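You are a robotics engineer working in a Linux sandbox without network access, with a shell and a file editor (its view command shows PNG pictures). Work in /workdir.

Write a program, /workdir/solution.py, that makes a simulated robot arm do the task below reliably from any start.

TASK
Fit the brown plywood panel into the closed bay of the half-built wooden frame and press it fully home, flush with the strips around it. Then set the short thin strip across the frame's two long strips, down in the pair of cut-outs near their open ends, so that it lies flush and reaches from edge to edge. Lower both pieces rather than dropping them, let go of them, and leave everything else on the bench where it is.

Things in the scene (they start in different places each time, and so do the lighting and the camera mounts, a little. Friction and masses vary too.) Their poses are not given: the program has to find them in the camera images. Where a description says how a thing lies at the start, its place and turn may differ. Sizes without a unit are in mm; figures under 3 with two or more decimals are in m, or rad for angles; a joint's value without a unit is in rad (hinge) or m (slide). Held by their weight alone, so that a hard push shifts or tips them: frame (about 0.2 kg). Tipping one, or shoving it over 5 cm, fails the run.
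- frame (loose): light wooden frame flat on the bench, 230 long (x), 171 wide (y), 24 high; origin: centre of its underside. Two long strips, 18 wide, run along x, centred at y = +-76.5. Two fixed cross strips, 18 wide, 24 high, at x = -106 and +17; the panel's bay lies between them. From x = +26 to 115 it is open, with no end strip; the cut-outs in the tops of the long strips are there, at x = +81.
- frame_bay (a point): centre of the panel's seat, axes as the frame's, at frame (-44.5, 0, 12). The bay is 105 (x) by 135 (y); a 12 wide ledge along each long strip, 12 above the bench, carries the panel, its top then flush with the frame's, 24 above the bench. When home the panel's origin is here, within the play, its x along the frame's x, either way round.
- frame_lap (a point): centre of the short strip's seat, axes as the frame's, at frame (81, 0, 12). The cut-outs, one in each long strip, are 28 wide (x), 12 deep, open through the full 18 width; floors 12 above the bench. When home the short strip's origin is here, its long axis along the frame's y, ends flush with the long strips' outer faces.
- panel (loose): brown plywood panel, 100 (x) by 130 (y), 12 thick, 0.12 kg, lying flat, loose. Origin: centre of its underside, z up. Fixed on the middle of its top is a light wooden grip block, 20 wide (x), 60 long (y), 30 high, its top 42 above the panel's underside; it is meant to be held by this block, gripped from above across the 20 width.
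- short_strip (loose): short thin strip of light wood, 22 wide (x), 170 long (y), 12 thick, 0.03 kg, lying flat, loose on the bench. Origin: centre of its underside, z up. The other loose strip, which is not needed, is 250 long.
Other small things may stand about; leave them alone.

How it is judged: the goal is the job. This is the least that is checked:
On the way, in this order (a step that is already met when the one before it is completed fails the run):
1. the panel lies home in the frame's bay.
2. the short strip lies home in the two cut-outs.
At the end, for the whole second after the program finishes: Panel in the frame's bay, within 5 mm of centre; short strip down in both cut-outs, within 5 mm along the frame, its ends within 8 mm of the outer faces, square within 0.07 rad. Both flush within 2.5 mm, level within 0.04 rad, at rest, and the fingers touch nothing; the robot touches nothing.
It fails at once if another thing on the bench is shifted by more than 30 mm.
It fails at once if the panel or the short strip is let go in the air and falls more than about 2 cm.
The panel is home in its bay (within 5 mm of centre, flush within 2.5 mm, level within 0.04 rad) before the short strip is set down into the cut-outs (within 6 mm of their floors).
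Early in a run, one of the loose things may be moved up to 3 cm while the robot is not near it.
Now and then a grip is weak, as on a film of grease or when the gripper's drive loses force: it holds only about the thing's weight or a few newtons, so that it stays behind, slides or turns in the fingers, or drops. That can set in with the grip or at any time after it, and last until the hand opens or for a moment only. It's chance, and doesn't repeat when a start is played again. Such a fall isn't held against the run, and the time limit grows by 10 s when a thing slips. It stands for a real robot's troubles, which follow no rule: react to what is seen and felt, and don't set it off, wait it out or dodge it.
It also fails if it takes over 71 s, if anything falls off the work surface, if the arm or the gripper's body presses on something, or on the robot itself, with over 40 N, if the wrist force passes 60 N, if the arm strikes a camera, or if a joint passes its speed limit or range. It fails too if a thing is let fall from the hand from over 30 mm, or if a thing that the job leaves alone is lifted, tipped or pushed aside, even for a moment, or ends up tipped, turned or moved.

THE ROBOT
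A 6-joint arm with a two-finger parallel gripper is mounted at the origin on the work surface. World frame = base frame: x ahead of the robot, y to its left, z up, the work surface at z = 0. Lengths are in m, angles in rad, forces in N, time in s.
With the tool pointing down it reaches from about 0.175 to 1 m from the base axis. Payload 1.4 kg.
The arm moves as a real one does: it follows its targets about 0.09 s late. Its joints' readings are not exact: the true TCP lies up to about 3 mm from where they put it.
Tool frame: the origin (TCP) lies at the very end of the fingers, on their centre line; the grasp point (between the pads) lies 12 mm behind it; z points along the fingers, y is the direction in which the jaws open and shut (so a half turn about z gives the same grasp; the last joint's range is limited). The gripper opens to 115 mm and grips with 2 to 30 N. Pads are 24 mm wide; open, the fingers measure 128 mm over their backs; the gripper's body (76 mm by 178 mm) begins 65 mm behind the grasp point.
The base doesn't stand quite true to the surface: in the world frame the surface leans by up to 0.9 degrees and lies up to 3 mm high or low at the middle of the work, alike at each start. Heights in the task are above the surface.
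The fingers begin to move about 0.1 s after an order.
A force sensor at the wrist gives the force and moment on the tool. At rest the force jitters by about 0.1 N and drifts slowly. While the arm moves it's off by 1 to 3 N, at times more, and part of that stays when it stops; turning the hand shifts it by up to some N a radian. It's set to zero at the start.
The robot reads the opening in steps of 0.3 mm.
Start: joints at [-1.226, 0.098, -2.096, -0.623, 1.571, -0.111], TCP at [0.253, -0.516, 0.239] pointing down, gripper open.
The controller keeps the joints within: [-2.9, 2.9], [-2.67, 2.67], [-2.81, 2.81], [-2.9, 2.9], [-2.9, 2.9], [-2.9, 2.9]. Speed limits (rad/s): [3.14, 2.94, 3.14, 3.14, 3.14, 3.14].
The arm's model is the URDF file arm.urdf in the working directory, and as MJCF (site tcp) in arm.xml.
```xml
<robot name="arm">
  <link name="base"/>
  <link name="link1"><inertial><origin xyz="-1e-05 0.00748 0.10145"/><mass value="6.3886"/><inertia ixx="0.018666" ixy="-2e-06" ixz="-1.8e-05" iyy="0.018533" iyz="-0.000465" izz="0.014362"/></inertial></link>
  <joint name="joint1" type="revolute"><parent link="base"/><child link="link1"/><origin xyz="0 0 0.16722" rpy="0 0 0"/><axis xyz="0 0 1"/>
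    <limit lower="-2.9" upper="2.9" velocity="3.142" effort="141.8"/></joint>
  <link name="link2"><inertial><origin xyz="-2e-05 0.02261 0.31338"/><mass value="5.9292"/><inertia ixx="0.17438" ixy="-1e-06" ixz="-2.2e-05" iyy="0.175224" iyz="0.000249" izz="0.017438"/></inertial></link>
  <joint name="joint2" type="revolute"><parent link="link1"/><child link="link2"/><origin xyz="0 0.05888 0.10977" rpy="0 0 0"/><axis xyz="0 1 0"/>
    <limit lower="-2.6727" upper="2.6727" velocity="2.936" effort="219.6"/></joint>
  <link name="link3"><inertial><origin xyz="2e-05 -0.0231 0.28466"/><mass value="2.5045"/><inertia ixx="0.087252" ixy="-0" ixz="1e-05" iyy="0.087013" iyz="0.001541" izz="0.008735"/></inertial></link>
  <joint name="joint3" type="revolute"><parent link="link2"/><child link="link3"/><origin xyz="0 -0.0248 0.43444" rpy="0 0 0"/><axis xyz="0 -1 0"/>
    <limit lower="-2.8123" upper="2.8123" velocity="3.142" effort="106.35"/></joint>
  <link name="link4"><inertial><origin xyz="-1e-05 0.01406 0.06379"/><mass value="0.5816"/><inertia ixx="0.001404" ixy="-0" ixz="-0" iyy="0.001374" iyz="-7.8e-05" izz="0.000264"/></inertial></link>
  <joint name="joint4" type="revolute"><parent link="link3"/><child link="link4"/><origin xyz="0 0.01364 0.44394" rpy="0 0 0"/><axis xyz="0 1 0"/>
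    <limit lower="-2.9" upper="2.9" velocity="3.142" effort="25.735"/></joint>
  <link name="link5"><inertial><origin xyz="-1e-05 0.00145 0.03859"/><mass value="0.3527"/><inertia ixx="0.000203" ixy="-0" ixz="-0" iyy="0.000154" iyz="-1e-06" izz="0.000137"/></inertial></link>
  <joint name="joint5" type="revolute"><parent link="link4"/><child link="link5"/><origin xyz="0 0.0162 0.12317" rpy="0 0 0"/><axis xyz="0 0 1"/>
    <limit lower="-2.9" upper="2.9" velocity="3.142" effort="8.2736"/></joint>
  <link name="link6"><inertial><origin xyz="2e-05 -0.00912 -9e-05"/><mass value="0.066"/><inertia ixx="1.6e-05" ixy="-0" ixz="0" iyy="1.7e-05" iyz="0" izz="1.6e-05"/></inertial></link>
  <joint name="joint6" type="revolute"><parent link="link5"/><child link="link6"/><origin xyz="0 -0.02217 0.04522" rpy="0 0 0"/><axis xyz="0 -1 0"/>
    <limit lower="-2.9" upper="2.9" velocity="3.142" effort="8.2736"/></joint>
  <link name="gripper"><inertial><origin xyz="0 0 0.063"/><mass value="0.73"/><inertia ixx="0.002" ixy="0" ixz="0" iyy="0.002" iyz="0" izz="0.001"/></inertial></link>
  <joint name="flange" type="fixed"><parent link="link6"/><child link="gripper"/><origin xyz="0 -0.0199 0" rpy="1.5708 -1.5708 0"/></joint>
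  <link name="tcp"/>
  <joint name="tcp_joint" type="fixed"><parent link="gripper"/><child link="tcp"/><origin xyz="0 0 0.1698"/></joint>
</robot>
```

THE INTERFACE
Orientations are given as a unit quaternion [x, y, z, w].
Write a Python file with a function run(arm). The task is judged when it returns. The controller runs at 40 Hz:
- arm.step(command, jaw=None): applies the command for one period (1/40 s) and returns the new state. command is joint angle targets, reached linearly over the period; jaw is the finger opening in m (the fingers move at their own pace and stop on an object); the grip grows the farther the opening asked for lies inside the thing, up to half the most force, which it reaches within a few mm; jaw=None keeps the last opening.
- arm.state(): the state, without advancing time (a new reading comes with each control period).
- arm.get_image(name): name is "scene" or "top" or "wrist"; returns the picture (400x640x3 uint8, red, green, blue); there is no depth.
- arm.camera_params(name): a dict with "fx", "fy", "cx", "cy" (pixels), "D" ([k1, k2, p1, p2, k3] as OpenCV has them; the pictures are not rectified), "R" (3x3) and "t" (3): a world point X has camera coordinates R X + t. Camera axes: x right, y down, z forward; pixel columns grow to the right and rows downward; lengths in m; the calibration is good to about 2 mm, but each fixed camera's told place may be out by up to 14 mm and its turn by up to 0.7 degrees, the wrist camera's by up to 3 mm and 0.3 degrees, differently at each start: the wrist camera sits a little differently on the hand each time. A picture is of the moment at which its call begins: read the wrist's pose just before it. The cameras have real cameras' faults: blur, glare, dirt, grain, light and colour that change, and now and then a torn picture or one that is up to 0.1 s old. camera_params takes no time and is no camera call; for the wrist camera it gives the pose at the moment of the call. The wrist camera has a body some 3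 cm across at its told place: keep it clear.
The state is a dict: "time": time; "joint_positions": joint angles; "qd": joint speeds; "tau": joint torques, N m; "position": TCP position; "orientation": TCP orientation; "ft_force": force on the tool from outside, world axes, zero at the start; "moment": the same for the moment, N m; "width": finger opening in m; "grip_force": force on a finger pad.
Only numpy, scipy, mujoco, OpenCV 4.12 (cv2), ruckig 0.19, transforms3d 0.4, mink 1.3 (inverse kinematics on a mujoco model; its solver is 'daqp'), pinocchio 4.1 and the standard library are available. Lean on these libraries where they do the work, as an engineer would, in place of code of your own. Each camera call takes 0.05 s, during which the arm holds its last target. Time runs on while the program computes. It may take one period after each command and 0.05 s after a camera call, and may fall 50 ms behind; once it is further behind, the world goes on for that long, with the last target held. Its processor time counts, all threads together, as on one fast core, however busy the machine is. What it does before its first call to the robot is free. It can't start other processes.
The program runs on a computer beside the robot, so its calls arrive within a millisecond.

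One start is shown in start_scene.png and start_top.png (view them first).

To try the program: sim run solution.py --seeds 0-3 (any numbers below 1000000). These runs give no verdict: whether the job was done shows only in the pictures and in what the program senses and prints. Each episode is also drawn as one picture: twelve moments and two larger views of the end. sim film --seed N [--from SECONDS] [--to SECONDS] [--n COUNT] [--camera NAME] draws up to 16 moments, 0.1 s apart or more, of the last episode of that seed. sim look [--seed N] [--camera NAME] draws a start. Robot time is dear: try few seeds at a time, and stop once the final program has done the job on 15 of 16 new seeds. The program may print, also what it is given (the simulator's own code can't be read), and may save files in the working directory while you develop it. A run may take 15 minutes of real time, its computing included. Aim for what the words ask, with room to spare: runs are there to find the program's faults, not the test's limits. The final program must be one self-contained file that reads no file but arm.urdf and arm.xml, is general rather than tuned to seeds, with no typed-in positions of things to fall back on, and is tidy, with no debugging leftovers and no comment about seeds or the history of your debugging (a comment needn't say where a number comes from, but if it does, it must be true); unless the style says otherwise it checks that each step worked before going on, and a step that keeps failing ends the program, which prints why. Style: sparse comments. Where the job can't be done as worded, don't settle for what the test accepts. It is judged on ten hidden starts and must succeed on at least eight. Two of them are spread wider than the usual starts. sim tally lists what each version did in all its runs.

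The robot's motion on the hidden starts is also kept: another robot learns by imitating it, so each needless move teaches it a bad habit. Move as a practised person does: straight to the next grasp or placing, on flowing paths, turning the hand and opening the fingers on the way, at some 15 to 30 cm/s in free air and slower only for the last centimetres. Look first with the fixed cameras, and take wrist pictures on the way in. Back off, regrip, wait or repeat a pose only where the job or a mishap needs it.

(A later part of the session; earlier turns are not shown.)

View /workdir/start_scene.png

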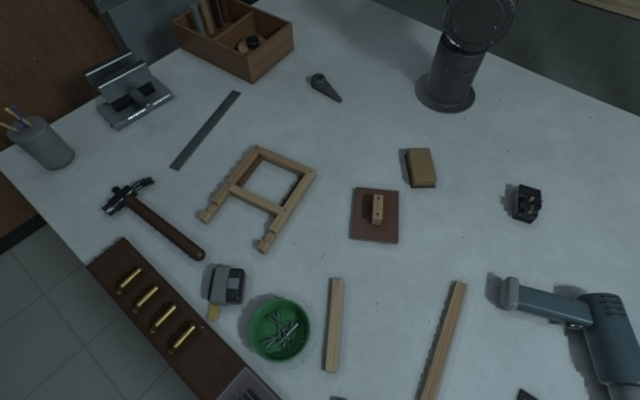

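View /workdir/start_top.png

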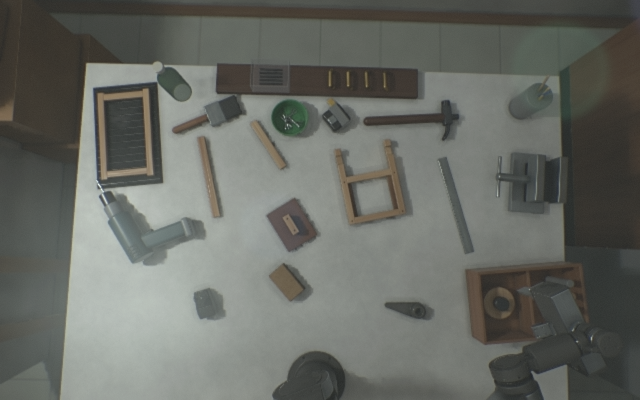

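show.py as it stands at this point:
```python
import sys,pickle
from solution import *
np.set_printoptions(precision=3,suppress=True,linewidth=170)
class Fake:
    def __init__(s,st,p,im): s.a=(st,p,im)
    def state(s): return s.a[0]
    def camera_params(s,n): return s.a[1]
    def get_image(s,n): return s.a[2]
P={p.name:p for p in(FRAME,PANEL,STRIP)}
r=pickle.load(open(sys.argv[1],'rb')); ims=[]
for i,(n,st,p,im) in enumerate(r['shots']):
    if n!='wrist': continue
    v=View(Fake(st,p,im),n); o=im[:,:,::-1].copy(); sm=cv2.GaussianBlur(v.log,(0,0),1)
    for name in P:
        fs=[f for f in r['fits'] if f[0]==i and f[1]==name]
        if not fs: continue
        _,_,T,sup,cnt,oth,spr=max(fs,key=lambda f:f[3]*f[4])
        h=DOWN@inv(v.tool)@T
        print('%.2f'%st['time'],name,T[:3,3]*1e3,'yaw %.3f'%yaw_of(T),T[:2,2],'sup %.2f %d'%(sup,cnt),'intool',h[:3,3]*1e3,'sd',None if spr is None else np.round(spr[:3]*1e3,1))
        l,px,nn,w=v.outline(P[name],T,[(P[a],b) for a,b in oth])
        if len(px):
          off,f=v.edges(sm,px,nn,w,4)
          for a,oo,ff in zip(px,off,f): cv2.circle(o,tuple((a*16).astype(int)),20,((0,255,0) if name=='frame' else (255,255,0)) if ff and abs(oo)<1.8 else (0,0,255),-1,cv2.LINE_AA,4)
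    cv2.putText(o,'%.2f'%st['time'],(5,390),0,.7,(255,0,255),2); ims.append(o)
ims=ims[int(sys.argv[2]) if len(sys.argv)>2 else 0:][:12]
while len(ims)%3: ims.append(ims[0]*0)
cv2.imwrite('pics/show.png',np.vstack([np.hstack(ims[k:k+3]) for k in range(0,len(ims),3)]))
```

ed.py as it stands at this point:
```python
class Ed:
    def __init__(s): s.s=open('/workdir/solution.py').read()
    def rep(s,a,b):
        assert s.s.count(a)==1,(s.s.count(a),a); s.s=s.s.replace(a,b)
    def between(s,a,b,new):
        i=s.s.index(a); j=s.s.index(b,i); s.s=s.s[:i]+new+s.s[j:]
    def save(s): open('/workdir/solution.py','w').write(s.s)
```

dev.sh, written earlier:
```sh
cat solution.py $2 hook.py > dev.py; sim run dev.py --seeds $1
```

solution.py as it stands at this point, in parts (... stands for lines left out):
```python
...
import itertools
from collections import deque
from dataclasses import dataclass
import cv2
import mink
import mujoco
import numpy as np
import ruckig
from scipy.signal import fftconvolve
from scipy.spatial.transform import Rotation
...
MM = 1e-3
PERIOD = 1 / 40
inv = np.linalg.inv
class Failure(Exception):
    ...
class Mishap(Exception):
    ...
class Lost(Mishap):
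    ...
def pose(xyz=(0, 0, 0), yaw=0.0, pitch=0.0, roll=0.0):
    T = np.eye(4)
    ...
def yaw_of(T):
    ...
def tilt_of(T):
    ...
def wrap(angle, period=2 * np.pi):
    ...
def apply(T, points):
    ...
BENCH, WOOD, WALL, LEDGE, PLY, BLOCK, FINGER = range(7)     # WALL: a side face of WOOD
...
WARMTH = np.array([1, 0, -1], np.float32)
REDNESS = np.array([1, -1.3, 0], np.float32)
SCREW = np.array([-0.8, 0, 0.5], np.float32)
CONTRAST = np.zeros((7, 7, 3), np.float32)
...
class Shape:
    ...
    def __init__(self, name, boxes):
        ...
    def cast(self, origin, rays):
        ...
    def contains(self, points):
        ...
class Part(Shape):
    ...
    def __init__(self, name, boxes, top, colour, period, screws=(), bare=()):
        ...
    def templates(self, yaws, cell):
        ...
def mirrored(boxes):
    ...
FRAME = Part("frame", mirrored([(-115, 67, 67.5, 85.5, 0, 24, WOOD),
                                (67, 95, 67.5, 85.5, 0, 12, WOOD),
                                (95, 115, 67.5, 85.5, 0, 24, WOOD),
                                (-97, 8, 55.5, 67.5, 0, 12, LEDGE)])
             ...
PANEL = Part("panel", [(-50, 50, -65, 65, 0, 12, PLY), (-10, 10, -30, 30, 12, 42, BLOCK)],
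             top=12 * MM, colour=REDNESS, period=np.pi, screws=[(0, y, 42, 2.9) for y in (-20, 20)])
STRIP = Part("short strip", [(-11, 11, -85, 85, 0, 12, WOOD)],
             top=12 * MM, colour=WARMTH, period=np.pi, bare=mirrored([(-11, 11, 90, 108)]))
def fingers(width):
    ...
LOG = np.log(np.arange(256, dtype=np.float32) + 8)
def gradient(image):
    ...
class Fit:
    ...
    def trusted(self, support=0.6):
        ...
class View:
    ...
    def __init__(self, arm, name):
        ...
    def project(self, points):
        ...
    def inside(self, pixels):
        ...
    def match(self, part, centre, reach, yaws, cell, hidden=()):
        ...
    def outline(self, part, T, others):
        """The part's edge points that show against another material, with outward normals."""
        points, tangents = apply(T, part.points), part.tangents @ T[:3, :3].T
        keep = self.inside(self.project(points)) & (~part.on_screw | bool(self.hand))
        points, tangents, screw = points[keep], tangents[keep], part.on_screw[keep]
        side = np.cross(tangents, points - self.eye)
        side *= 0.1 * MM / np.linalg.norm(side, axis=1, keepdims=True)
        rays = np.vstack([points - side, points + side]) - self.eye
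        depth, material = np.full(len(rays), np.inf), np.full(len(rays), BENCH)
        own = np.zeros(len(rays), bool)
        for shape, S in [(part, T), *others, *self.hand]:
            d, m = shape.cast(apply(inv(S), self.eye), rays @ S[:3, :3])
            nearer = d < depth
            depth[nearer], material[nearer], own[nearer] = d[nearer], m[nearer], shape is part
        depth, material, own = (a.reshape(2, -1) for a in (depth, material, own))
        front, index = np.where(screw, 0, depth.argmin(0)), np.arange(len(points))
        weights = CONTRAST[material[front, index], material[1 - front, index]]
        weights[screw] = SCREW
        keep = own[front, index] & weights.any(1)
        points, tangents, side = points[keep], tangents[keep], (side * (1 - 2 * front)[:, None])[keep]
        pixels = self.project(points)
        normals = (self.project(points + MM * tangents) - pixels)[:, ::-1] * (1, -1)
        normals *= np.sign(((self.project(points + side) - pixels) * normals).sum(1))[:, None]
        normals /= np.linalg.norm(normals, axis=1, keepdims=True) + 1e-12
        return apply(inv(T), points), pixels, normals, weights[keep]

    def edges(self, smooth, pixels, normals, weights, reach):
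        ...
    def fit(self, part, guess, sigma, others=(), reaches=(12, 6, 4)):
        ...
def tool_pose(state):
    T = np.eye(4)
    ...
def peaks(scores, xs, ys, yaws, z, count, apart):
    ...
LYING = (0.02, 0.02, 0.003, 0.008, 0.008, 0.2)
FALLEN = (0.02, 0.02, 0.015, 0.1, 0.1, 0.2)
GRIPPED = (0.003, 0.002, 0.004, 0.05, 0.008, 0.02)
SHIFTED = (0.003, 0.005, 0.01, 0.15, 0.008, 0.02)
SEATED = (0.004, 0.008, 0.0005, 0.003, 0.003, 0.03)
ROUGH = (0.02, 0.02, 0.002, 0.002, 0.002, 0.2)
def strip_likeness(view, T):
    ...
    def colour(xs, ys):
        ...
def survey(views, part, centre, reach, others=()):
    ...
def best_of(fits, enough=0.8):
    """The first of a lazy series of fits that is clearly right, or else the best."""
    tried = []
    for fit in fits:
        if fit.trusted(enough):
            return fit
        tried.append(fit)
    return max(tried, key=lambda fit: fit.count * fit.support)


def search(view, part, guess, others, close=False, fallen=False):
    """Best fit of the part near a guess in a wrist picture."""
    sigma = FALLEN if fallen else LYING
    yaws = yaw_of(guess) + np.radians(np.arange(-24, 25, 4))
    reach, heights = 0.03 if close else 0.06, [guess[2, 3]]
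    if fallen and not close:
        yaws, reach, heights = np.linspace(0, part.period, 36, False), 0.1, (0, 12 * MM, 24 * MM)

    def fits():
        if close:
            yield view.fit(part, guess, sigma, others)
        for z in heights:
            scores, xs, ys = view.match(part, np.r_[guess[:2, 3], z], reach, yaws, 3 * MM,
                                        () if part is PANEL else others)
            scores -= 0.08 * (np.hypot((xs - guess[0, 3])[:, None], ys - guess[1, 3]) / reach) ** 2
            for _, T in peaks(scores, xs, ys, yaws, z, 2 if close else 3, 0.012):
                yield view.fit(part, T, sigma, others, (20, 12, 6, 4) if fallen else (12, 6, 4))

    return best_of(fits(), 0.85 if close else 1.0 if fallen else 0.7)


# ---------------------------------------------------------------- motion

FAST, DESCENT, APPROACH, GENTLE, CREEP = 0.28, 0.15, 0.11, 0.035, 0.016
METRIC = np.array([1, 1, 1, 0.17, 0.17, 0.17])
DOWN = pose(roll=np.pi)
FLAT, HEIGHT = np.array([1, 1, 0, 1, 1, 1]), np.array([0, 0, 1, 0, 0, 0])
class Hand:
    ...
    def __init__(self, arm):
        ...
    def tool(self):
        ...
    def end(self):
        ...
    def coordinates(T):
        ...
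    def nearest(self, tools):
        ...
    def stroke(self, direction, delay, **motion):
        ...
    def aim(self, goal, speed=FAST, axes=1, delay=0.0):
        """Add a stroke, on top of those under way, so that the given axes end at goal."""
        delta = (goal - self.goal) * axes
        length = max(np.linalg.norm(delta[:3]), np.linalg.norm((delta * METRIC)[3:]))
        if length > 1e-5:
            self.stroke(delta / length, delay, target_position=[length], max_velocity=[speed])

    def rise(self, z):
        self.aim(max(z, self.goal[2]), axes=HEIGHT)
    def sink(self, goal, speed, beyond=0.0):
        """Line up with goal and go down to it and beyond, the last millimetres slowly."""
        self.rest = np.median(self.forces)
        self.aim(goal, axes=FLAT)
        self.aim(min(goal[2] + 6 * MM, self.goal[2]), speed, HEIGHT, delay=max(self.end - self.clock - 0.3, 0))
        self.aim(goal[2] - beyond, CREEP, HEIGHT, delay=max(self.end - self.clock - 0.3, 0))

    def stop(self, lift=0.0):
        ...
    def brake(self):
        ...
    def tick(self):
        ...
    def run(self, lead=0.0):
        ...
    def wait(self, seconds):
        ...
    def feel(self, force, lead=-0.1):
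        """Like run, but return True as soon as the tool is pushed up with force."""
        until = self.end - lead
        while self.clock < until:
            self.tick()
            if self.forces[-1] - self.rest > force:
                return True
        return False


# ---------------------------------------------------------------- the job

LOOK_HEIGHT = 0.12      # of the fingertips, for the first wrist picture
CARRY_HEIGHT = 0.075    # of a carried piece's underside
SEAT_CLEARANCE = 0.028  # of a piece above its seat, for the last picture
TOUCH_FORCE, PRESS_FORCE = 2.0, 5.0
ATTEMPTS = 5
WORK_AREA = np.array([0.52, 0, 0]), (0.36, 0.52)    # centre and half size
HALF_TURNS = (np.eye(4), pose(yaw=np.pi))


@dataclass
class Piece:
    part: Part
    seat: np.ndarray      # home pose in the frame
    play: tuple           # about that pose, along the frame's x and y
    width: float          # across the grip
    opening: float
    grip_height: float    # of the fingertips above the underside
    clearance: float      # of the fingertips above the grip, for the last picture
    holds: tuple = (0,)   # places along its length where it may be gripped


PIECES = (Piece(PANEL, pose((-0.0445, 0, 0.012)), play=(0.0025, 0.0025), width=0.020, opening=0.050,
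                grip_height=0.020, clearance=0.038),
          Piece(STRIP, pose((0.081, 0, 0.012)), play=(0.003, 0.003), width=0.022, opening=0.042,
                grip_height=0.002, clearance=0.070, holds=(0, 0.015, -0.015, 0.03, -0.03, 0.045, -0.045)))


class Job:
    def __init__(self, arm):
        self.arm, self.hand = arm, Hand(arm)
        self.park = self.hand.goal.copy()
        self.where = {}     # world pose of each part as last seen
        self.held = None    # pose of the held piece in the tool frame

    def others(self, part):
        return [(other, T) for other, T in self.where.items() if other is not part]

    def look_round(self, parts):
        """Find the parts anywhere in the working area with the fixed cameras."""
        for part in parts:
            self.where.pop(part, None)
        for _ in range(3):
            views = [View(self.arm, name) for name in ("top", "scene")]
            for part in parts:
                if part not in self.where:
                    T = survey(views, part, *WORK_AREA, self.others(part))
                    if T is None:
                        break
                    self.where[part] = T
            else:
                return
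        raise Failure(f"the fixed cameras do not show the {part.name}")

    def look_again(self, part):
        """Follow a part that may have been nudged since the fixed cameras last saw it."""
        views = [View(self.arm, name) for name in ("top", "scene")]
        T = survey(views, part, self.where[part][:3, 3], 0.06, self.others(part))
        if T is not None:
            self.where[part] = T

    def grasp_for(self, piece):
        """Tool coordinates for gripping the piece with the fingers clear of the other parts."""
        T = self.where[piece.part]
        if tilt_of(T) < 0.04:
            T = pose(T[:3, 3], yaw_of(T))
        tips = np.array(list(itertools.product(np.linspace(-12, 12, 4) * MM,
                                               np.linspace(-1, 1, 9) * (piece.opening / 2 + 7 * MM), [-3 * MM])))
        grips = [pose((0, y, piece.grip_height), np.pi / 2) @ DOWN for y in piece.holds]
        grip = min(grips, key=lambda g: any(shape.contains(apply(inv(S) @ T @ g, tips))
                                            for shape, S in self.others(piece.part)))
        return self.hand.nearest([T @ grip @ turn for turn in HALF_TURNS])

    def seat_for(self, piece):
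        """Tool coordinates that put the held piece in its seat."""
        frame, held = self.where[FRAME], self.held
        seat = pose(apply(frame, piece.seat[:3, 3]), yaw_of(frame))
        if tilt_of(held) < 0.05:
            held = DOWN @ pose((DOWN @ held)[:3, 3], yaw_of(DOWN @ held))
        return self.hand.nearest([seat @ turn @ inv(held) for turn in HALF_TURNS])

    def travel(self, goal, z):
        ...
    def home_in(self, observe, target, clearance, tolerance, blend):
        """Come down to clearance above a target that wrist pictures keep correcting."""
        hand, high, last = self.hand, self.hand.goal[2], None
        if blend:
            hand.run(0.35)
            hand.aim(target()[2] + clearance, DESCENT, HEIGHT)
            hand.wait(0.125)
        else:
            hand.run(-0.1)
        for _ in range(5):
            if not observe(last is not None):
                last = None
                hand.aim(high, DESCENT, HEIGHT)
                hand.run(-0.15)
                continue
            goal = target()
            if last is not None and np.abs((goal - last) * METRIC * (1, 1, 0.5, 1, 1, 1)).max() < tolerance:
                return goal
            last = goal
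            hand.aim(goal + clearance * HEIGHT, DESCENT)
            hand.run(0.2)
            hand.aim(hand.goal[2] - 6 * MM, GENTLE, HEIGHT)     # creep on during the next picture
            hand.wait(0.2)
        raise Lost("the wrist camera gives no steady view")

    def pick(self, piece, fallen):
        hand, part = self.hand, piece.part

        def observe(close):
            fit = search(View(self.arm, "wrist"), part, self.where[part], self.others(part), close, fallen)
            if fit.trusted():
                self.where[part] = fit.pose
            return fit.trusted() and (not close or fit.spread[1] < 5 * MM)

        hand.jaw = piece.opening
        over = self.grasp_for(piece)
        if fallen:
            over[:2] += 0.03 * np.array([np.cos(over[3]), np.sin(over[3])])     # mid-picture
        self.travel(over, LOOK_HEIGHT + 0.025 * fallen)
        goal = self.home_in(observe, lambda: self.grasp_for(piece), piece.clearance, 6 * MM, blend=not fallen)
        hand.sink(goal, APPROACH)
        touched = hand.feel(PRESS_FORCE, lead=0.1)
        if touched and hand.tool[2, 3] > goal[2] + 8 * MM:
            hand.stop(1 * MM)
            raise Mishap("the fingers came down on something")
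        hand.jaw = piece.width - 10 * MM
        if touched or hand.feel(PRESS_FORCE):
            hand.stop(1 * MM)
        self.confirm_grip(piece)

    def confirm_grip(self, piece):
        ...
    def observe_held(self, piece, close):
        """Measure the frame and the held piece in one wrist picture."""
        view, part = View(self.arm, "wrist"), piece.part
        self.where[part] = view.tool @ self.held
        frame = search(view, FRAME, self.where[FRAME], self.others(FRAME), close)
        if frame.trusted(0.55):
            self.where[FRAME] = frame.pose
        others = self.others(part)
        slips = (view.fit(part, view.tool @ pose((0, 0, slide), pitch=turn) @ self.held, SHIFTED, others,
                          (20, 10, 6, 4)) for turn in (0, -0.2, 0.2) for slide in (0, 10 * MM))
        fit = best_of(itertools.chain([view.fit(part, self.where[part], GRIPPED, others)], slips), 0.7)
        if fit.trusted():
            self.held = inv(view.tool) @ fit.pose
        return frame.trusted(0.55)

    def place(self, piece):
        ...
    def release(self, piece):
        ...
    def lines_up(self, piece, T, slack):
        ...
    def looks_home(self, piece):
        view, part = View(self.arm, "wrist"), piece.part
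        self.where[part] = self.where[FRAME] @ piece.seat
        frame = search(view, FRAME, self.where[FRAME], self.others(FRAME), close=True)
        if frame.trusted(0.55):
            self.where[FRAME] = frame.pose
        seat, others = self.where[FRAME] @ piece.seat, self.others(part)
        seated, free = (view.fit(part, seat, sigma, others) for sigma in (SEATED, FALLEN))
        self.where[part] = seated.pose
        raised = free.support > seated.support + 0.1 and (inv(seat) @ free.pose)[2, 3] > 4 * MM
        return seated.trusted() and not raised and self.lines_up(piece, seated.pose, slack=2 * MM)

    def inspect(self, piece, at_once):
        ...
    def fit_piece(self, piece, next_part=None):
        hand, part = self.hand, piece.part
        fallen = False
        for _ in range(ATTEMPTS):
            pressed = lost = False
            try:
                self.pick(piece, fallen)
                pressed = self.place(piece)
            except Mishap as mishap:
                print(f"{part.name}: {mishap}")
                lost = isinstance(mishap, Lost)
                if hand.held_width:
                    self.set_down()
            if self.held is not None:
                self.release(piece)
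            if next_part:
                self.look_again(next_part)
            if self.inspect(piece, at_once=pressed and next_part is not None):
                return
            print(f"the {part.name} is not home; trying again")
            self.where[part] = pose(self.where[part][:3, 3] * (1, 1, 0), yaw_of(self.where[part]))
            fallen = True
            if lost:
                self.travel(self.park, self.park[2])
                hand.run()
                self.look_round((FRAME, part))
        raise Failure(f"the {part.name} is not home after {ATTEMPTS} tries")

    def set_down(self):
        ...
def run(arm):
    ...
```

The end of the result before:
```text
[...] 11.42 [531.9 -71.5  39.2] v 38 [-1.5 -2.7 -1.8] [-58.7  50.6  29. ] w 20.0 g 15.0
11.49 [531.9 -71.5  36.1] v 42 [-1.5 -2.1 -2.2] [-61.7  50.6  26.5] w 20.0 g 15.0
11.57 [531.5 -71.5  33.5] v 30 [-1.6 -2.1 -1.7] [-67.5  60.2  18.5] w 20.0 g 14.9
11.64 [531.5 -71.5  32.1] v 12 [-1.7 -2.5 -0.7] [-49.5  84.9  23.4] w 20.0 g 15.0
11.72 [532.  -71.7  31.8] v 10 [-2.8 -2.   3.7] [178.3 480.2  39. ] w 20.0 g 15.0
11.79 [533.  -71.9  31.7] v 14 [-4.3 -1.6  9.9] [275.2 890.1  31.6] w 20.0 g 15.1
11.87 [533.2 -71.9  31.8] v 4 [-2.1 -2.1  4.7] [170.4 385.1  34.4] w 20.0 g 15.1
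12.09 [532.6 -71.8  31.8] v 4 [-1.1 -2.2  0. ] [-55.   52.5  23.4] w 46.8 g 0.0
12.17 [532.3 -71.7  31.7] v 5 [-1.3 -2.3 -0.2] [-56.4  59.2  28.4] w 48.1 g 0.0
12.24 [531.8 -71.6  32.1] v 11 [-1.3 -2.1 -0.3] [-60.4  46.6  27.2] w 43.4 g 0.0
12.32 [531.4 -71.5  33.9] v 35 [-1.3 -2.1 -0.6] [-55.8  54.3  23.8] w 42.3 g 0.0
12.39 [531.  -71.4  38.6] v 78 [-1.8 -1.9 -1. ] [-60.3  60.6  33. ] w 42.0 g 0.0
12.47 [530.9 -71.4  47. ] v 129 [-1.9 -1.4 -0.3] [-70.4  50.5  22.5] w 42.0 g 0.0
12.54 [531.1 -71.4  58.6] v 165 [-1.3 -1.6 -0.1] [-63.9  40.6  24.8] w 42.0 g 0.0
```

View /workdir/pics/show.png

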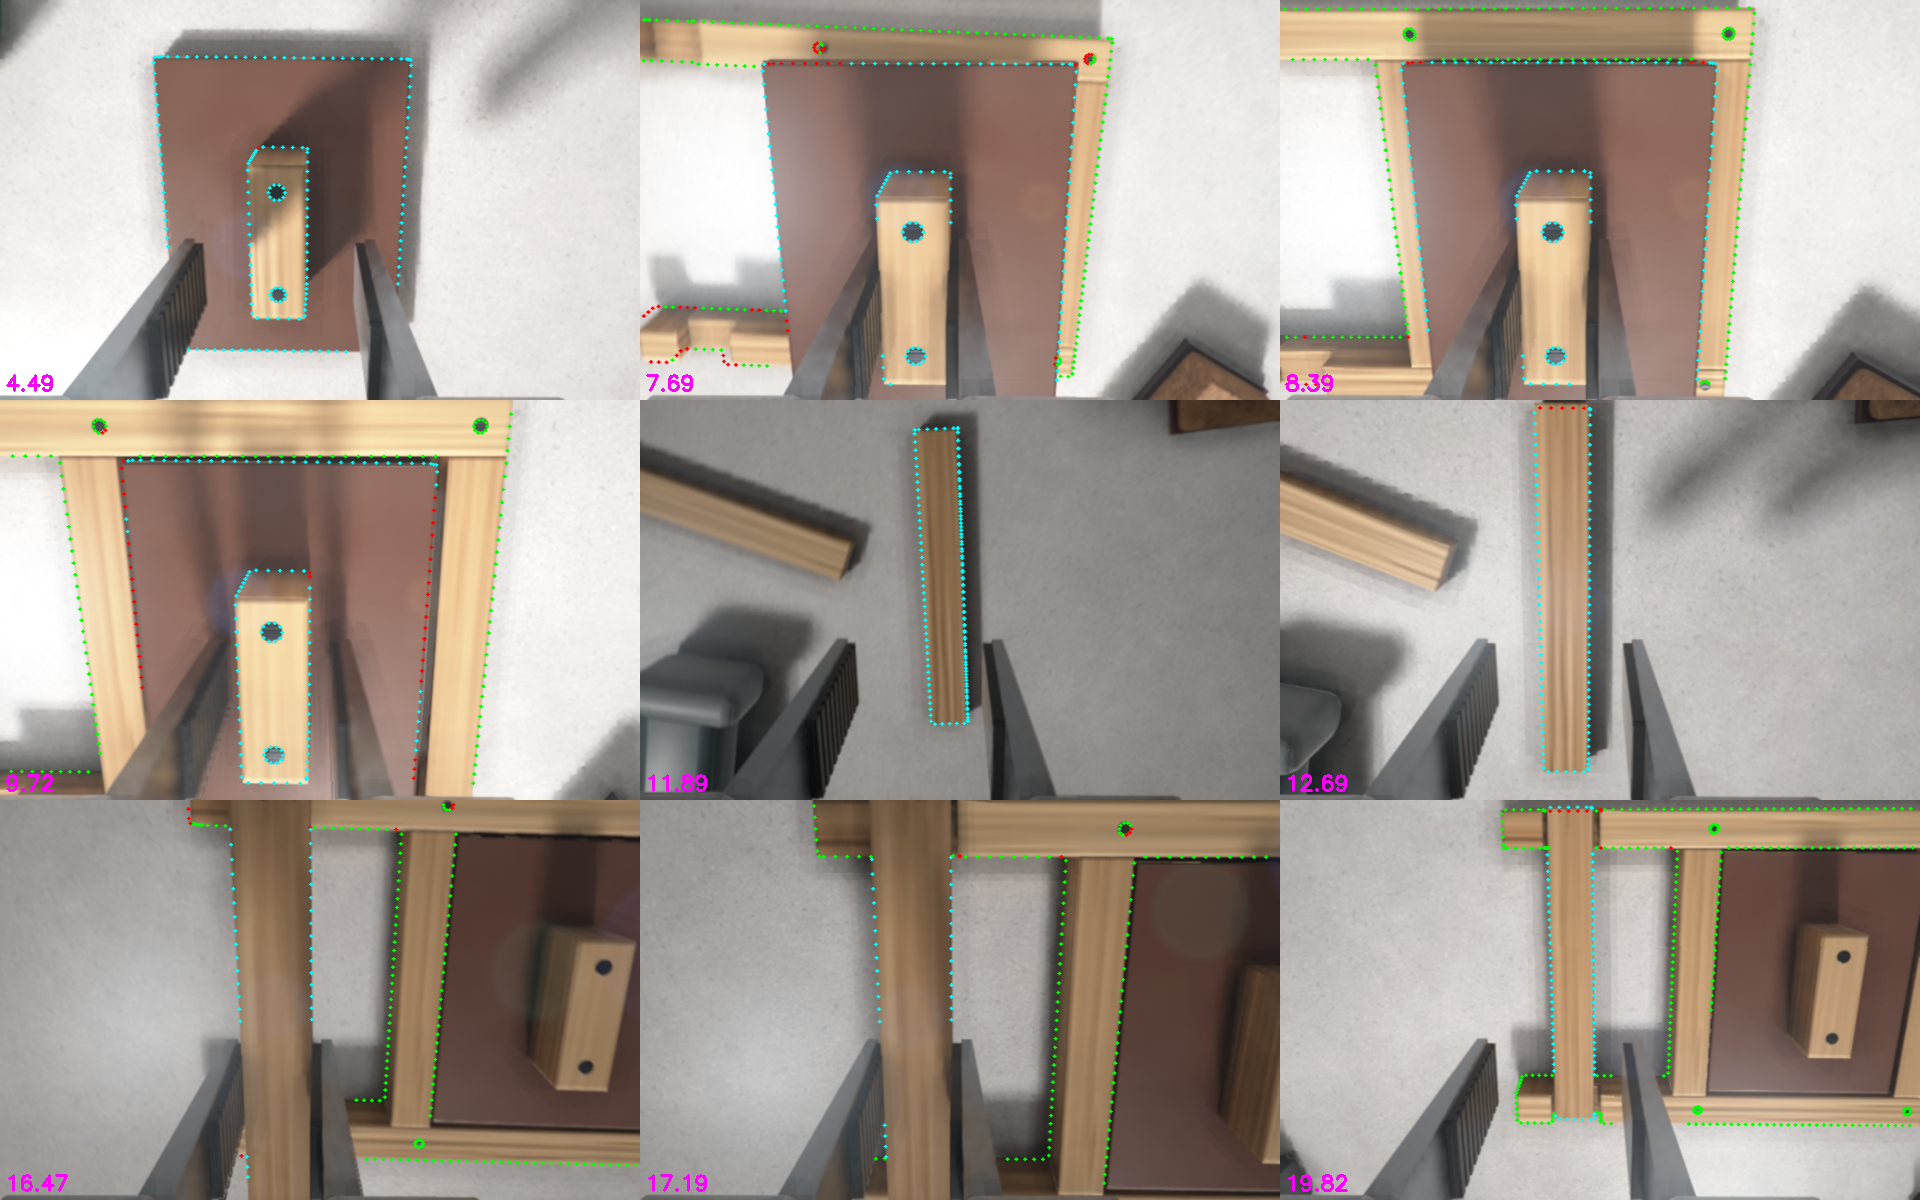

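```bash
cd /workdir; python show.py data/r_1192011180.pkl 2; python - <<'E'
import pickle,numpy as np
r=pickle.load(open('data/r_1192011180.pkl','rb'))
for f in r['fits']:
    t=r['shots'][f[0]][1]['time']
    if 7<t<10: print('%.2f'%t,f[1],np.round(f[2][:3,3]*1e3,1),'%.2f'%f[3],f[4])
E
```

View /workdir/pics/show.png

```text
3.67 panel [550.701 172.057   1.815] yaw 2.010 [-0.001  0.006] sup 0.80 163 intool [   4.273    2.965 -119.829] sd [0.2 0.4 1.6]
4.54 panel [550.542 171.806   0.922] yaw 2.004 [0.002 0.003] sup 0.92 158 intool [  0.626  -0.447 -57.321] sd [0.1 0.3 0.8]
7.49 frame [575.067 -85.659  -5.309] yaw -0.250 [ 0.002 -0.003] sup 0.73 151 intool [ -12.593  -48.079 -101.969] sd [0.4 0.2 0.8]
7.49 panel [534.19  -59.802  76.039] yaw 2.828 [0.007 0.023] sup 0.82 105 intool [ -0.886  -1.235 -20.571] sd [0.1 0.2 0.5]
8.19 frame [565.189 -97.964 -12.745] yaw -0.260 [-0.002  0.005] sup 0.59 146 intool [-15.17  -40.374 -65.834] sd [0.2 0.4 1.2]
8.19 panel [530.963 -74.93   33.254] yaw 2.896 [0.012 0.032] sup 0.78 100 intool [ -1.518  -1.301 -19.956] sd [0.1 0.1 0.5]
8.84 frame [564.971 -96.756 -12.507] yaw -0.263 [-0.008  0.011] sup 0.44 67 intool [  0.343 -45.537 -58.848] sd [0.2 0.3 0.6]
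8.84 panel [522.311 -84.838  26.662] yaw 2.875 [0.004 0.009] sup 0.73 97 intool [  0.444  -1.243 -19.682] sd [0.1 0.1 0.4]
9.94 frame [575.705 -82.911  -2.207] yaw -0.264 [ 0.002 -0.003] sup 0.91 156 intool [ 16.195 -52.147 -97.263] sd [0.3 0.2 0.6]
9.94 panel [522.039 -85.463  74.935] yaw 2.878 [0.01  0.016] sup 0.83 107 intool [ -0.528  -1.055 -20.144] sd [0.1 0.3 0.5]
10.82 frame [575.94  -82.884  -1.175] yaw -0.266 [ 0.008 -0.006] sup 0.96 142 intool [ -0.304 -46.297 -57.288] sd [0.1 0.2 0.3]
10.82 panel [532.714 -69.913  36.583] yaw 2.874 [0.008 0.001] sup 0.86 114 intool [  0.688  -1.098 -19.625] sd [0.1 0.1 0.3]
11.99 frame [576.115 -82.79   -1.069] yaw -0.264 [ 0.011 -0.007] sup 0.95 126 intool [  0.933 -44.629 -33.102] sd [0.1 0.1 0.2]
11.99 panel [533.57  -71.872  11.157] yaw -0.265 [ 0.029 -0.005] sup 0.97 151 intool [  0.202  -0.736 -20.79 ] sd [0.1 0.1 0.3]
13.52 short strip [415.224  63.178   1.904] yaw 0.105 [-0.     0.001] sup 1.00 95 intool [   4.408    3.555 -119.223] sd [0.2 0.9 1.8]
14.32 short strip [415.923  63.035   0.135] yaw 0.095 [ 0.001 -0.   ] sup 1.00 142 intool [ -0.217  -1.191 -71.915] sd [0.1 0.4 1.1]
17.62 frame [575.305 -84.351  -0.358] yaw -0.267 [0.004 0.003] sup 0.74 120 intool [ -4.09   72.341 -78.749] sd [0.4 0.3 0.9]
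17.62 short strip [647.177 -98.486  75.884] yaw -0.257 [-0.004 -0.006] sup 0.85 34 intool [ 0.031 -1.021 -2.727] sd [0.4 2.  3. ]
18.34 frame [575.511 -83.808  -0.495] yaw -0.265 [0.005 0.003] sup 0.97 99 intool [  1.044  78.496 -40.355] sd [0.3 0.3 0.6]
18.34 short strip [ 652.461 -105.366   36.808] yaw -0.258 [-0.001 -0.021] sup 0.87 39 intool [ 0.029 -1.278 -2.771] sd [0.3 2.  2.9]
20.87 frame [574.603 -84.686  -0.807] yaw -0.260 [ 0.007 -0.002] sup 0.84 163 intool [  -1.277   80.658 -121.317] sd [0.3 0.3 0.8]
20.87 short strip [ 655.183 -105.502   14.17 ] yaw -0.261 [-0.022 -0.073] sup 0.75 89 intool [  -0.056   -2.577 -106.449] sd [0.4 0.6 4.1]
7.49 frame [575.1 -85.7  -5.3] 0.73 151
7.49 panel [534.2 -59.8  76. ] 0.82 105
8.19 frame [577.3 -83.3  -4.7] 0.56 84
8.19 frame [565.2 -98.  -12.7] 0.59 146
8.19 frame [577.3 -83.5  -4.5] 0.64 116
8.19 panel [531.  -74.9  33.3] 0.78 100
8.84 frame [565.  -96.8 -12.5] 0.44 67
8.84 frame [569.2 -83.3 -10.9] 0.35 64
8.84 frame [560.9 -97.8 -17.3] 0.21 41
8.84 panel [522.3 -84.8  26.7] 0.73 97
9.94 frame [572.4 -94.2 -13.2] 0.35 71
9.94 frame [575.7 -82.9  -2.2] 0.91 156
9.94 panel [522.  -85.5  74.9] 0.83 107
```

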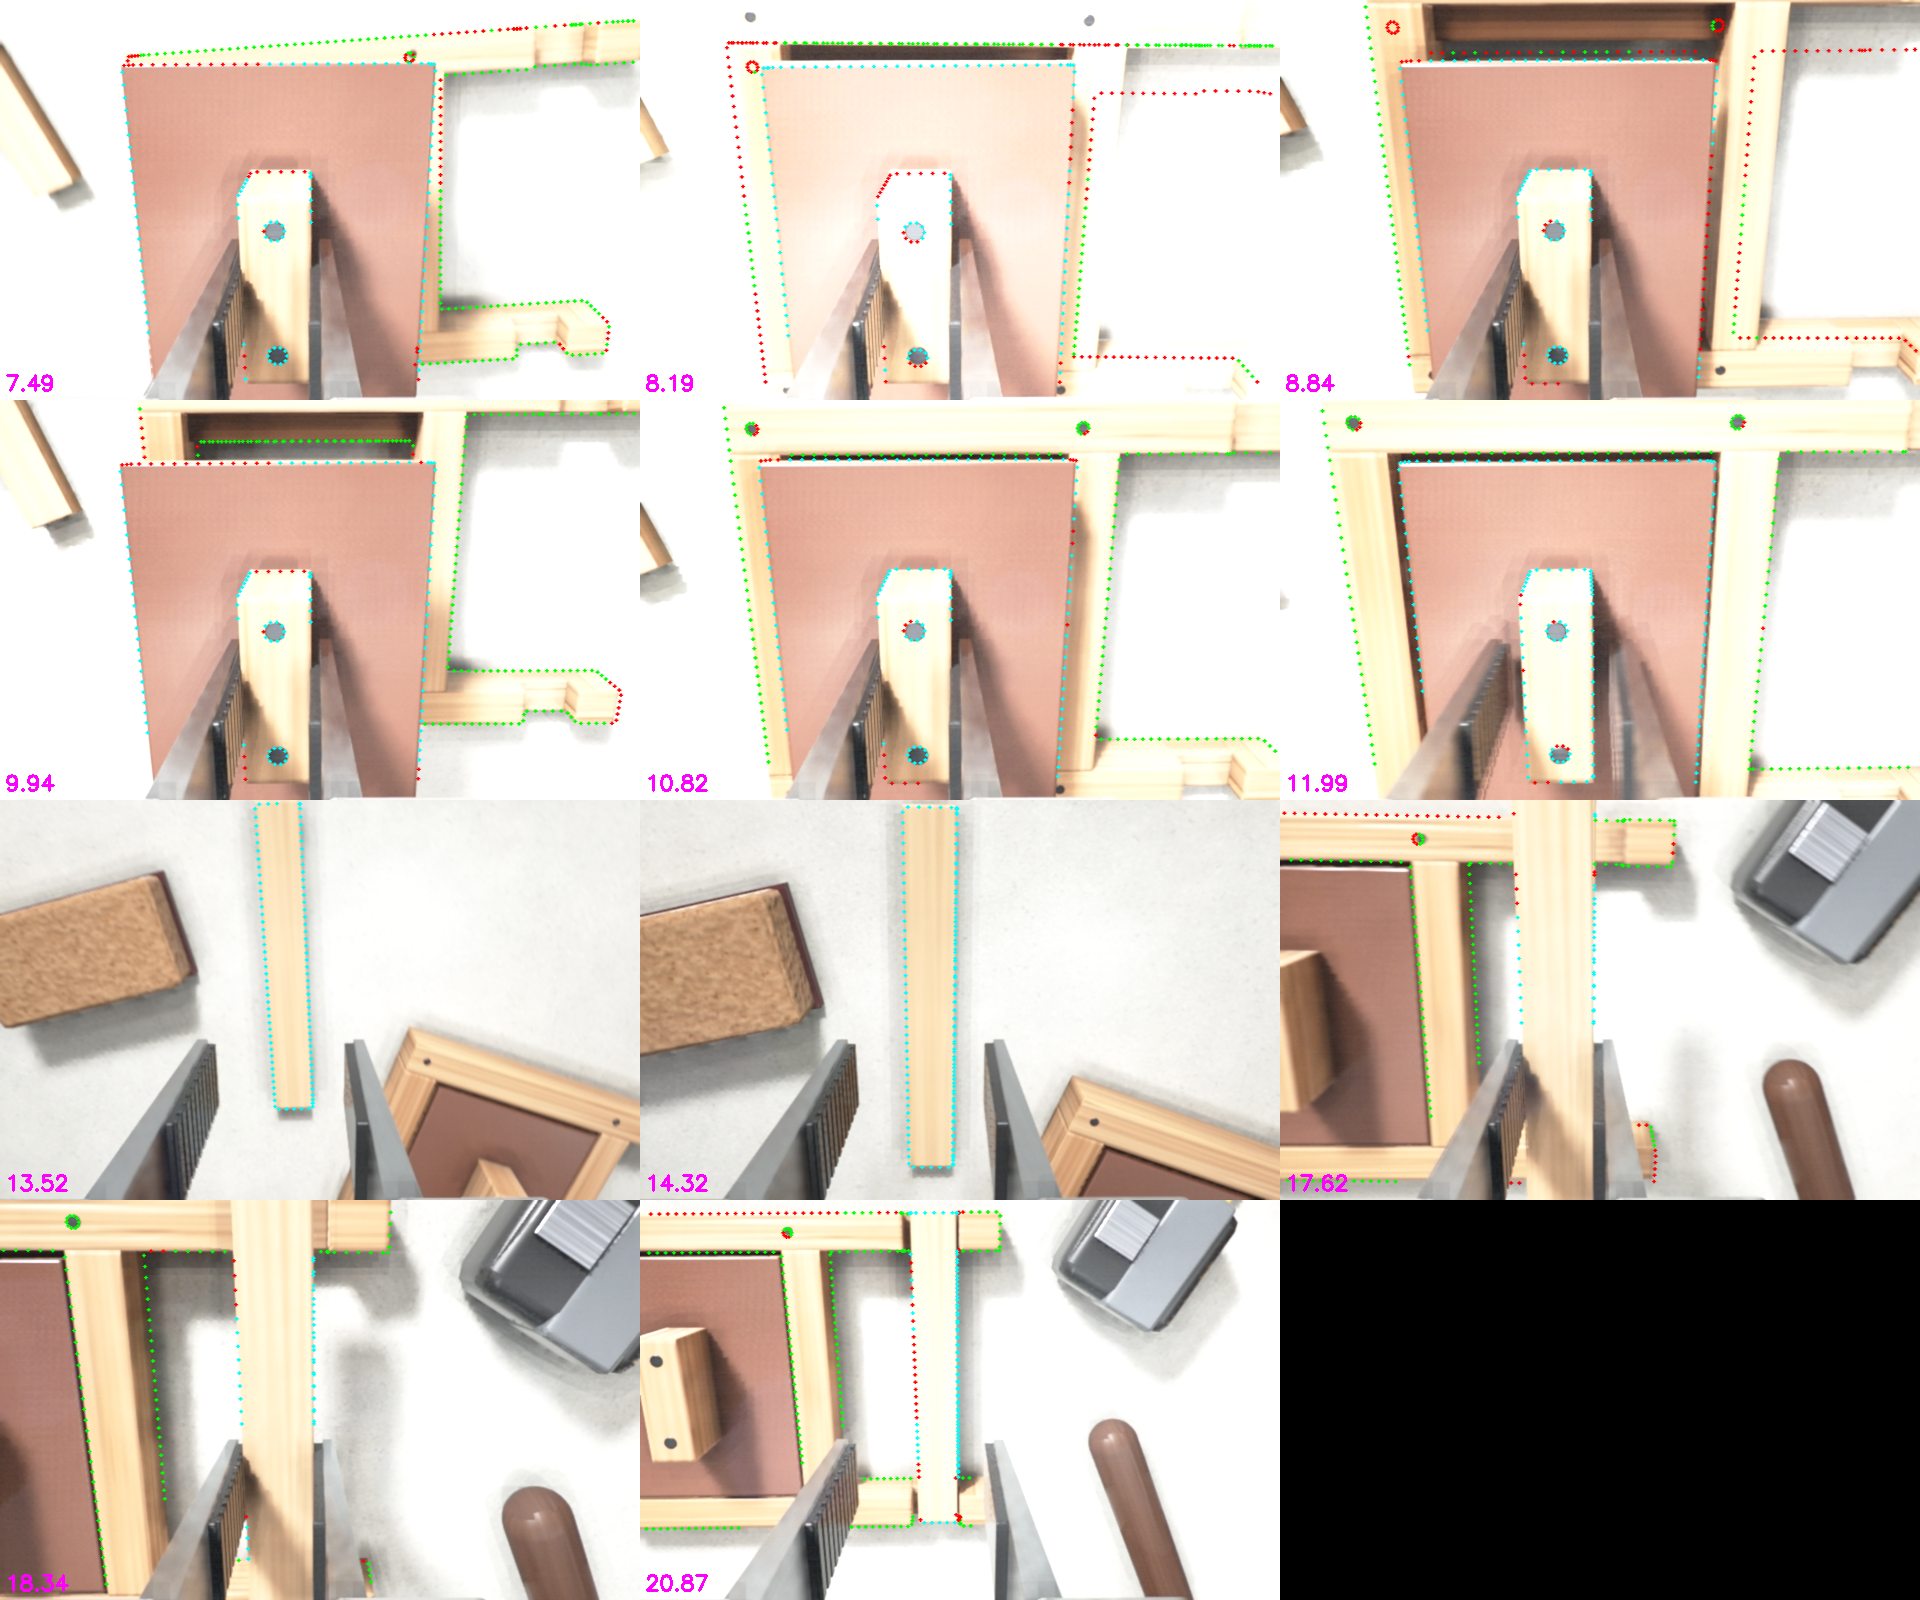

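```bash
cd /workdir; python - <<'E'
from ed import Ed
e=Ed(); rep=e.rep; between=e.between
rep("side *= 0.1 * MM /","side *= 0.002 * MM /")
rep("key=lambda fit: fit.count * fit.support)","key=lambda fit: fit.count * fit.support ** 3)")
rep('''                yield view.fit(part, T, sigma, others, (20, 12, 6, 4) if fallen else (12, 6, 4))

    return best_of(fits(), 0.85 if close else 1.0 if fallen else 0.7)
''','''                yield view.fit(part, T, sigma, others, (20, 12, 6, 4) if fallen else (12, 6, 4))

    plausible = (fit for fit in fits() if fallen or abs(fit.pose[2, 3] - guess[2, 3]) < 10 * MM)
    fit = best_of(plausible, 0.85 if close else 1.0 if fallen else 0.7)
    jumped = close and np.linalg.norm((fit.pose - guess)[:2, 3]) > 5 * MM
    return fit if fit.trusted(0.7 if jumped else 0.58) else None
''')
rep("    tried = []\n","    tried = [Fit(np.eye(4))]\n")
rep('"""Best fit of the part near a guess in a wrist picture."""','"""Fit of the part near a guess in a wrist picture; None if there is no good one."""')
rep('''            self.stroke(delta / length, delay, target_position=[length], max_velocity=[speed])
''','''            self.stroke(delta / length, delay, target_position=[length], max_velocity=[speed])
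            return delay + self.strokes[-1][1].duration
        return 0.0
''')
rep('so that the given axes end at goal."""','so that the given axes end at goal; return its time."""')
rep('''        self.aim(goal, axes=FLAT)
        self.aim(min(goal[2] + 6 * MM, self.goal[2]), speed, HEIGHT, delay=max(self.end - self.clock - 0.3, 0))
        self.aim(goal[2] - beyond, CREEP, HEIGHT, delay=max(self.end - self.clock - 0.3, 0))
''','''        aligned = self.aim(goal, axes=FLAT)
        near = self.aim(min(goal[2] + 6 * MM, self.goal[2]), speed, HEIGHT, delay=max(aligned - 0.32, 0))
        self.aim(goal[2] - beyond, CREEP, HEIGHT, delay=max(near - 0.35, 0))
''')
rep("HALF_TURNS =","BENCH_LEAN = np.array([-0.010, 0.005])              # rise along x and y, measured with the wrist camera\nHALF_TURNS =")
rep("grip_height=0.002, clearance=0.070","grip_height=0.004, clearance=0.072")
rep("clearance=0.038","clearance=0.040")
rep('''        self.held = None    # pose of the held piece in the tool frame
''','''        self.held = None    # pose of the held piece in the tool frame
        self.levels = []    # bench heights, less the lean, seen from close by

    def on_bench(self, T):
        level = np.median(self.levels) if self.levels else 0.0
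        return pose((*T[:2, 3], level + BENCH_LEAN @ (T[:2, 3] - WORK_AREA[0][:2])), yaw_of(T))

    def locate(self, view, part, close, fallen=False):
        """Update the part's pose from a wrist picture; None if it is not seen well enough."""
        guess = self.where[part] if fallen else self.on_bench(self.where[part])
        fit = search(view, part, guess, self.others(part), close, fallen)
        if fit:
            if close and not fallen and part is not STRIP:
                self.levels.append(fit.pose[2, 3] - BENCH_LEAN @ (fit.pose[:2, 3] - WORK_AREA[0][:2]))
            propped = fallen and (tilt_of(fit.pose) > 0.06 or (fit.pose - self.on_bench(fit.pose))[2, 3] > 6 * MM)
            self.where[part] = fit.pose if propped else self.on_bench(fit.pose)
        return fit
''')
rep('''        if tilt_of(T) < 0.04:
            T = pose(T[:3, 3], yaw_of(T))
''','''        if tilt_of(T) < 0.06:
            T = pose(T[:3, 3], yaw_of(T))
''')
rep('''        frame, held = self.where[FRAME], self.held
        seat = pose(apply(frame, piece.seat[:3, 3]), yaw_of(frame))
''','''        seat, held = self.on_bench(self.where[FRAME] @ piece.seat), self.held
        seat[2, 3] += piece.seat[2, 3]
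''')
between("        for _ in range(5):\n            if not observe","        raise Lost",'''        for _ in range(5):
            if not (observe(last is not None) or observe(last is not None)):
                last = None
                hand.aim(high, DESCENT, HEIGHT)
                hand.run(-0.15)
                continue
            goal = target()
            if last is not None and np.abs((goal - last) * METRIC).max() < tolerance:
                return goal
            last = goal
            aligned = hand.aim(goal, DESCENT, FLAT)
            hand.aim(goal[2] + clearance, DESCENT, HEIGHT)
            hand.wait(max(aligned + 0.05, hand.end - hand.clock - 0.1) - 0.15)
            hand.aim(hand.goal[2] - 6 * MM, GENTLE, HEIGHT)     # creep on during the next picture
            hand.wait(0.15)
''')
between("        def observe(close):","        hand.jaw = piece.opening\n        over",'''        def observe(close):
            fit = self.locate(View(self.arm, "wrist"), part, close, fallen)
            return fit and (not close or fit.spread[1] < 5 * MM)

''')
between("        hand.sink(goal, APPROACH)","        self.confirm_grip(piece)",'''        # Fingers that close while brushing the bench jam, so a low grip ends with a slight lift.
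        low = piece.grip_height < 8 * MM
        hand.sink(goal, APPROACH, beyond=1 * MM * low)
        touched = hand.feel(PRESS_FORCE - 2 * low, lead=-0.05 if low else 0.2)
        if touched:
            hand.stop(2 * MM)
            hand.wait(0.1)
            if hand.goal[2] > goal[2] + 8 * MM:
                raise Mishap("the fingers came down on something")
        elif low:
            hand.aim(goal + 0.5 * MM * HEIGHT)
        hand.jaw = piece.width - 10 * MM
''')
rep('''        frame = search(view, FRAME, self.where[FRAME], self.others(FRAME), close)
        if frame.trusted(0.55):
            self.where[FRAME] = frame.pose
''','''        frame = self.locate(view, FRAME, close)
''')
rep("        return frame.trusted(0.55)\n","        return frame\n")
rep('''        frame = search(view, FRAME, self.where[FRAME], self.others(FRAME), close=True)
        if frame.trusted(0.55):
            self.where[FRAME] = frame.pose
        seat, others = self.where[FRAME] @ piece.seat, self.others(part)
''','''        frame = self.locate(view, FRAME, close=True)
        if frame:
            self.where[FRAME] = frame.pose
        seat, others = self.where[FRAME] @ piece.seat, self.others(part)
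''')
rep("self.where[part] = pose(self.where[part][:3, 3] * (1, 1, 0), yaw_of(self.where[part]))","self.where[part] = self.on_bench(self.where[part])")
rep("                    self.where[part] = T\n            else:","                    self.where[part] = self.on_bench(T)\n            else:")
rep("        if T is not None:\n            self.where[part] = T","        if T is not None:\n            self.where[part] = self.on_bench(T)")
e.save()
E
bash dev.sh 0,4-8
```

```text
seed 0: ran (28.62 s, 0.54 s of it while the program computed)
  peaks (forces smoothed over 0.04 s; joint_speed as a share of its limit): {'wrist_N': 9.81, 'joint_speed': 0.48}
  printed:
      t=8.7 feel True z-goal 2.2 grip 15.0
      t=8.8 feel True z-goal 1.7 grip 15.1
      t=9.1 panel err [ 0.2 -0.3  0. ] yaw 0.003 True ['0.89', '0.96']
      t=16.8 feel False z-goal -8.4 grip 4.9
      t=16.9 feel False z-goal -8.4 grip 4.9
    the short strip is not home; trying again
      t=25.8 feel True z-goal 2.3 grip 15.0
      t=26.0 feel True z-goal -0.3 grip 21.2
      t=27.3 short strip err [ 3.1  1.1 -0. ] yaw -0.006 True ['0.78', '0.83']
    the panel and the short strip are home
    data/r_1345154974.pkl
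seed 4: ran (23.78 s, 0.78 s of it while the program computed)
  peaks (forces smoothed over 0.04 s; joint_speed as a share of its limit): {'wrist_N': 11.87, 'joint_speed': 0.41}
  printed:
      t=9.9 feel True z-goal 0.6 grip 15.0
      t=10.0 feel True z-goal -0.0 grip 15.1
      t=10.3 panel err [ 0.3 -0.5 -0.1] yaw 0.003 True ['0.92', '0.90']
    short strip: the wrist camera gives no steady view
      t=21.2 feel True z-goal 0.3 grip 15.0
      t=22.5 short strip err [ 1.1  1.8 -0.1] yaw 0.003 True ['0.90', '0.87']
    the panel and the short strip are home
    data/r_1327916959.pkl
seed 5: ran (22.85 s, 0.62 s of it while the program computed)
  peaks (forces smoothed over 0.04 s; joint_speed as a share of its limit): {'wrist_N': 9.56, 'joint_speed': 0.25}
  printed:
      t=10.3 feel True z-goal -0.7 grip 15.0
      t=10.3 feel True z-goal -0.9 grip 15.1
      t=10.7 panel err [ 1.9 -0.8 -0.5] yaw -0.007 True ['0.85', '0.85']
      t=20.2 feel True z-goal -2.5 grip 15.0
      t=20.2 feel True z-goal -2.5 grip 15.0
      t=21.6 short strip err [ 1.  -0.7 -0.1] yaw 0.002 True ['0.91', '0.91']
    the panel and the short strip are home
    data/r_1324645338.pkl
seed 6: ran (20.68 s, 0.43 s of it while the program computed)
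  peaks (forces smoothed over 0.04 s; joint_speed as a share of its limit): {'wrist_N': 11.97, 'joint_speed': 0.27}
  printed:
      t=8.6 feel True z-goal 1.2 grip 15.0
      t=8.7 feel True z-goal 0.6 grip 15.0
      t=9.0 panel err [ 0.5 -0.6 -0.1] yaw -0.006 True ['0.78', '0.86']
      t=18.0 feel True z-goal -2.6 grip 15.0
      t=18.0 feel True z-goal -2.6 grip 15.0
      t=19.4 short strip err [ 1.7 -0.7 -0.1] yaw 0.001 True ['0.93', '0.94']
    the panel and the short strip are home
    data/r_1323567723.pkl
seed 7: ran (18.8 s, 0.55 s of it while the program computed)
  peaks (forces smoothed over 0.04 s; joint_speed as a share of its limit): {'wrist_N': 11.49, 'joint_speed': 0.57}
  printed:
      t=8.4 feel True z-goal 0.9 grip 15.0
      t=8.5 feel True z-goal 0.5 grip 15.0
      t=8.9 panel err [ 0.4 -0.5 -0. ] yaw 0.006 True ['0.99', '1.00']
      t=16.1 feel True z-goal -2.9 grip 15.0
      t=16.1 feel True z-goal -2.9 grip 15.1
      t=17.5 short strip err [ 2.1  0.5 -0.1] yaw 0.000 True ['0.96', '1.00']
    the panel and the short strip are home
    data/r_1350580374.pkl
seed 8: ran (22.43 s, 0.71 s of it while the program computed)
  peaks (forces smoothed over 0.04 s; joint_speed as a share of its limit): {'wrist_N': 11.78, 'joint_speed': 0.23}
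  printed:
      t=9.9 feel True z-goal 2.1 grip 15.0
      t=9.9 feel True z-goal 1.4 grip 15.1
      t=10.2 panel err [-0.1 -0.7  0.7] yaw -0.003 True ['0.80', '0.82']
      t=19.7 feel True z-goal -1.6 grip 15.0
      t=19.7 feel True z-goal -1.6 grip 15.0
      t=21.1 short strip err [ 1.3 -0.1 -0.1] yaw 0.004 True ['0.96', '0.97']
    the panel and the short strip are home
    data/r_1356494588.pkl
seed 0 drawn, picture: /workdir/pics/film_30_0.png
seed 4 drawn, picture: /workdir/pics/film_30_4.png
seed 5 drawn, picture: /workdir/pics/film_30_5.png
seed 6 drawn, picture: /workdir/pics/film_30_6.png
seed 7 drawn, picture: /workdir/pics/film_30_7.png
seed 8 drawn, picture: /workdir/pics/film_30_8.png
6 run
```

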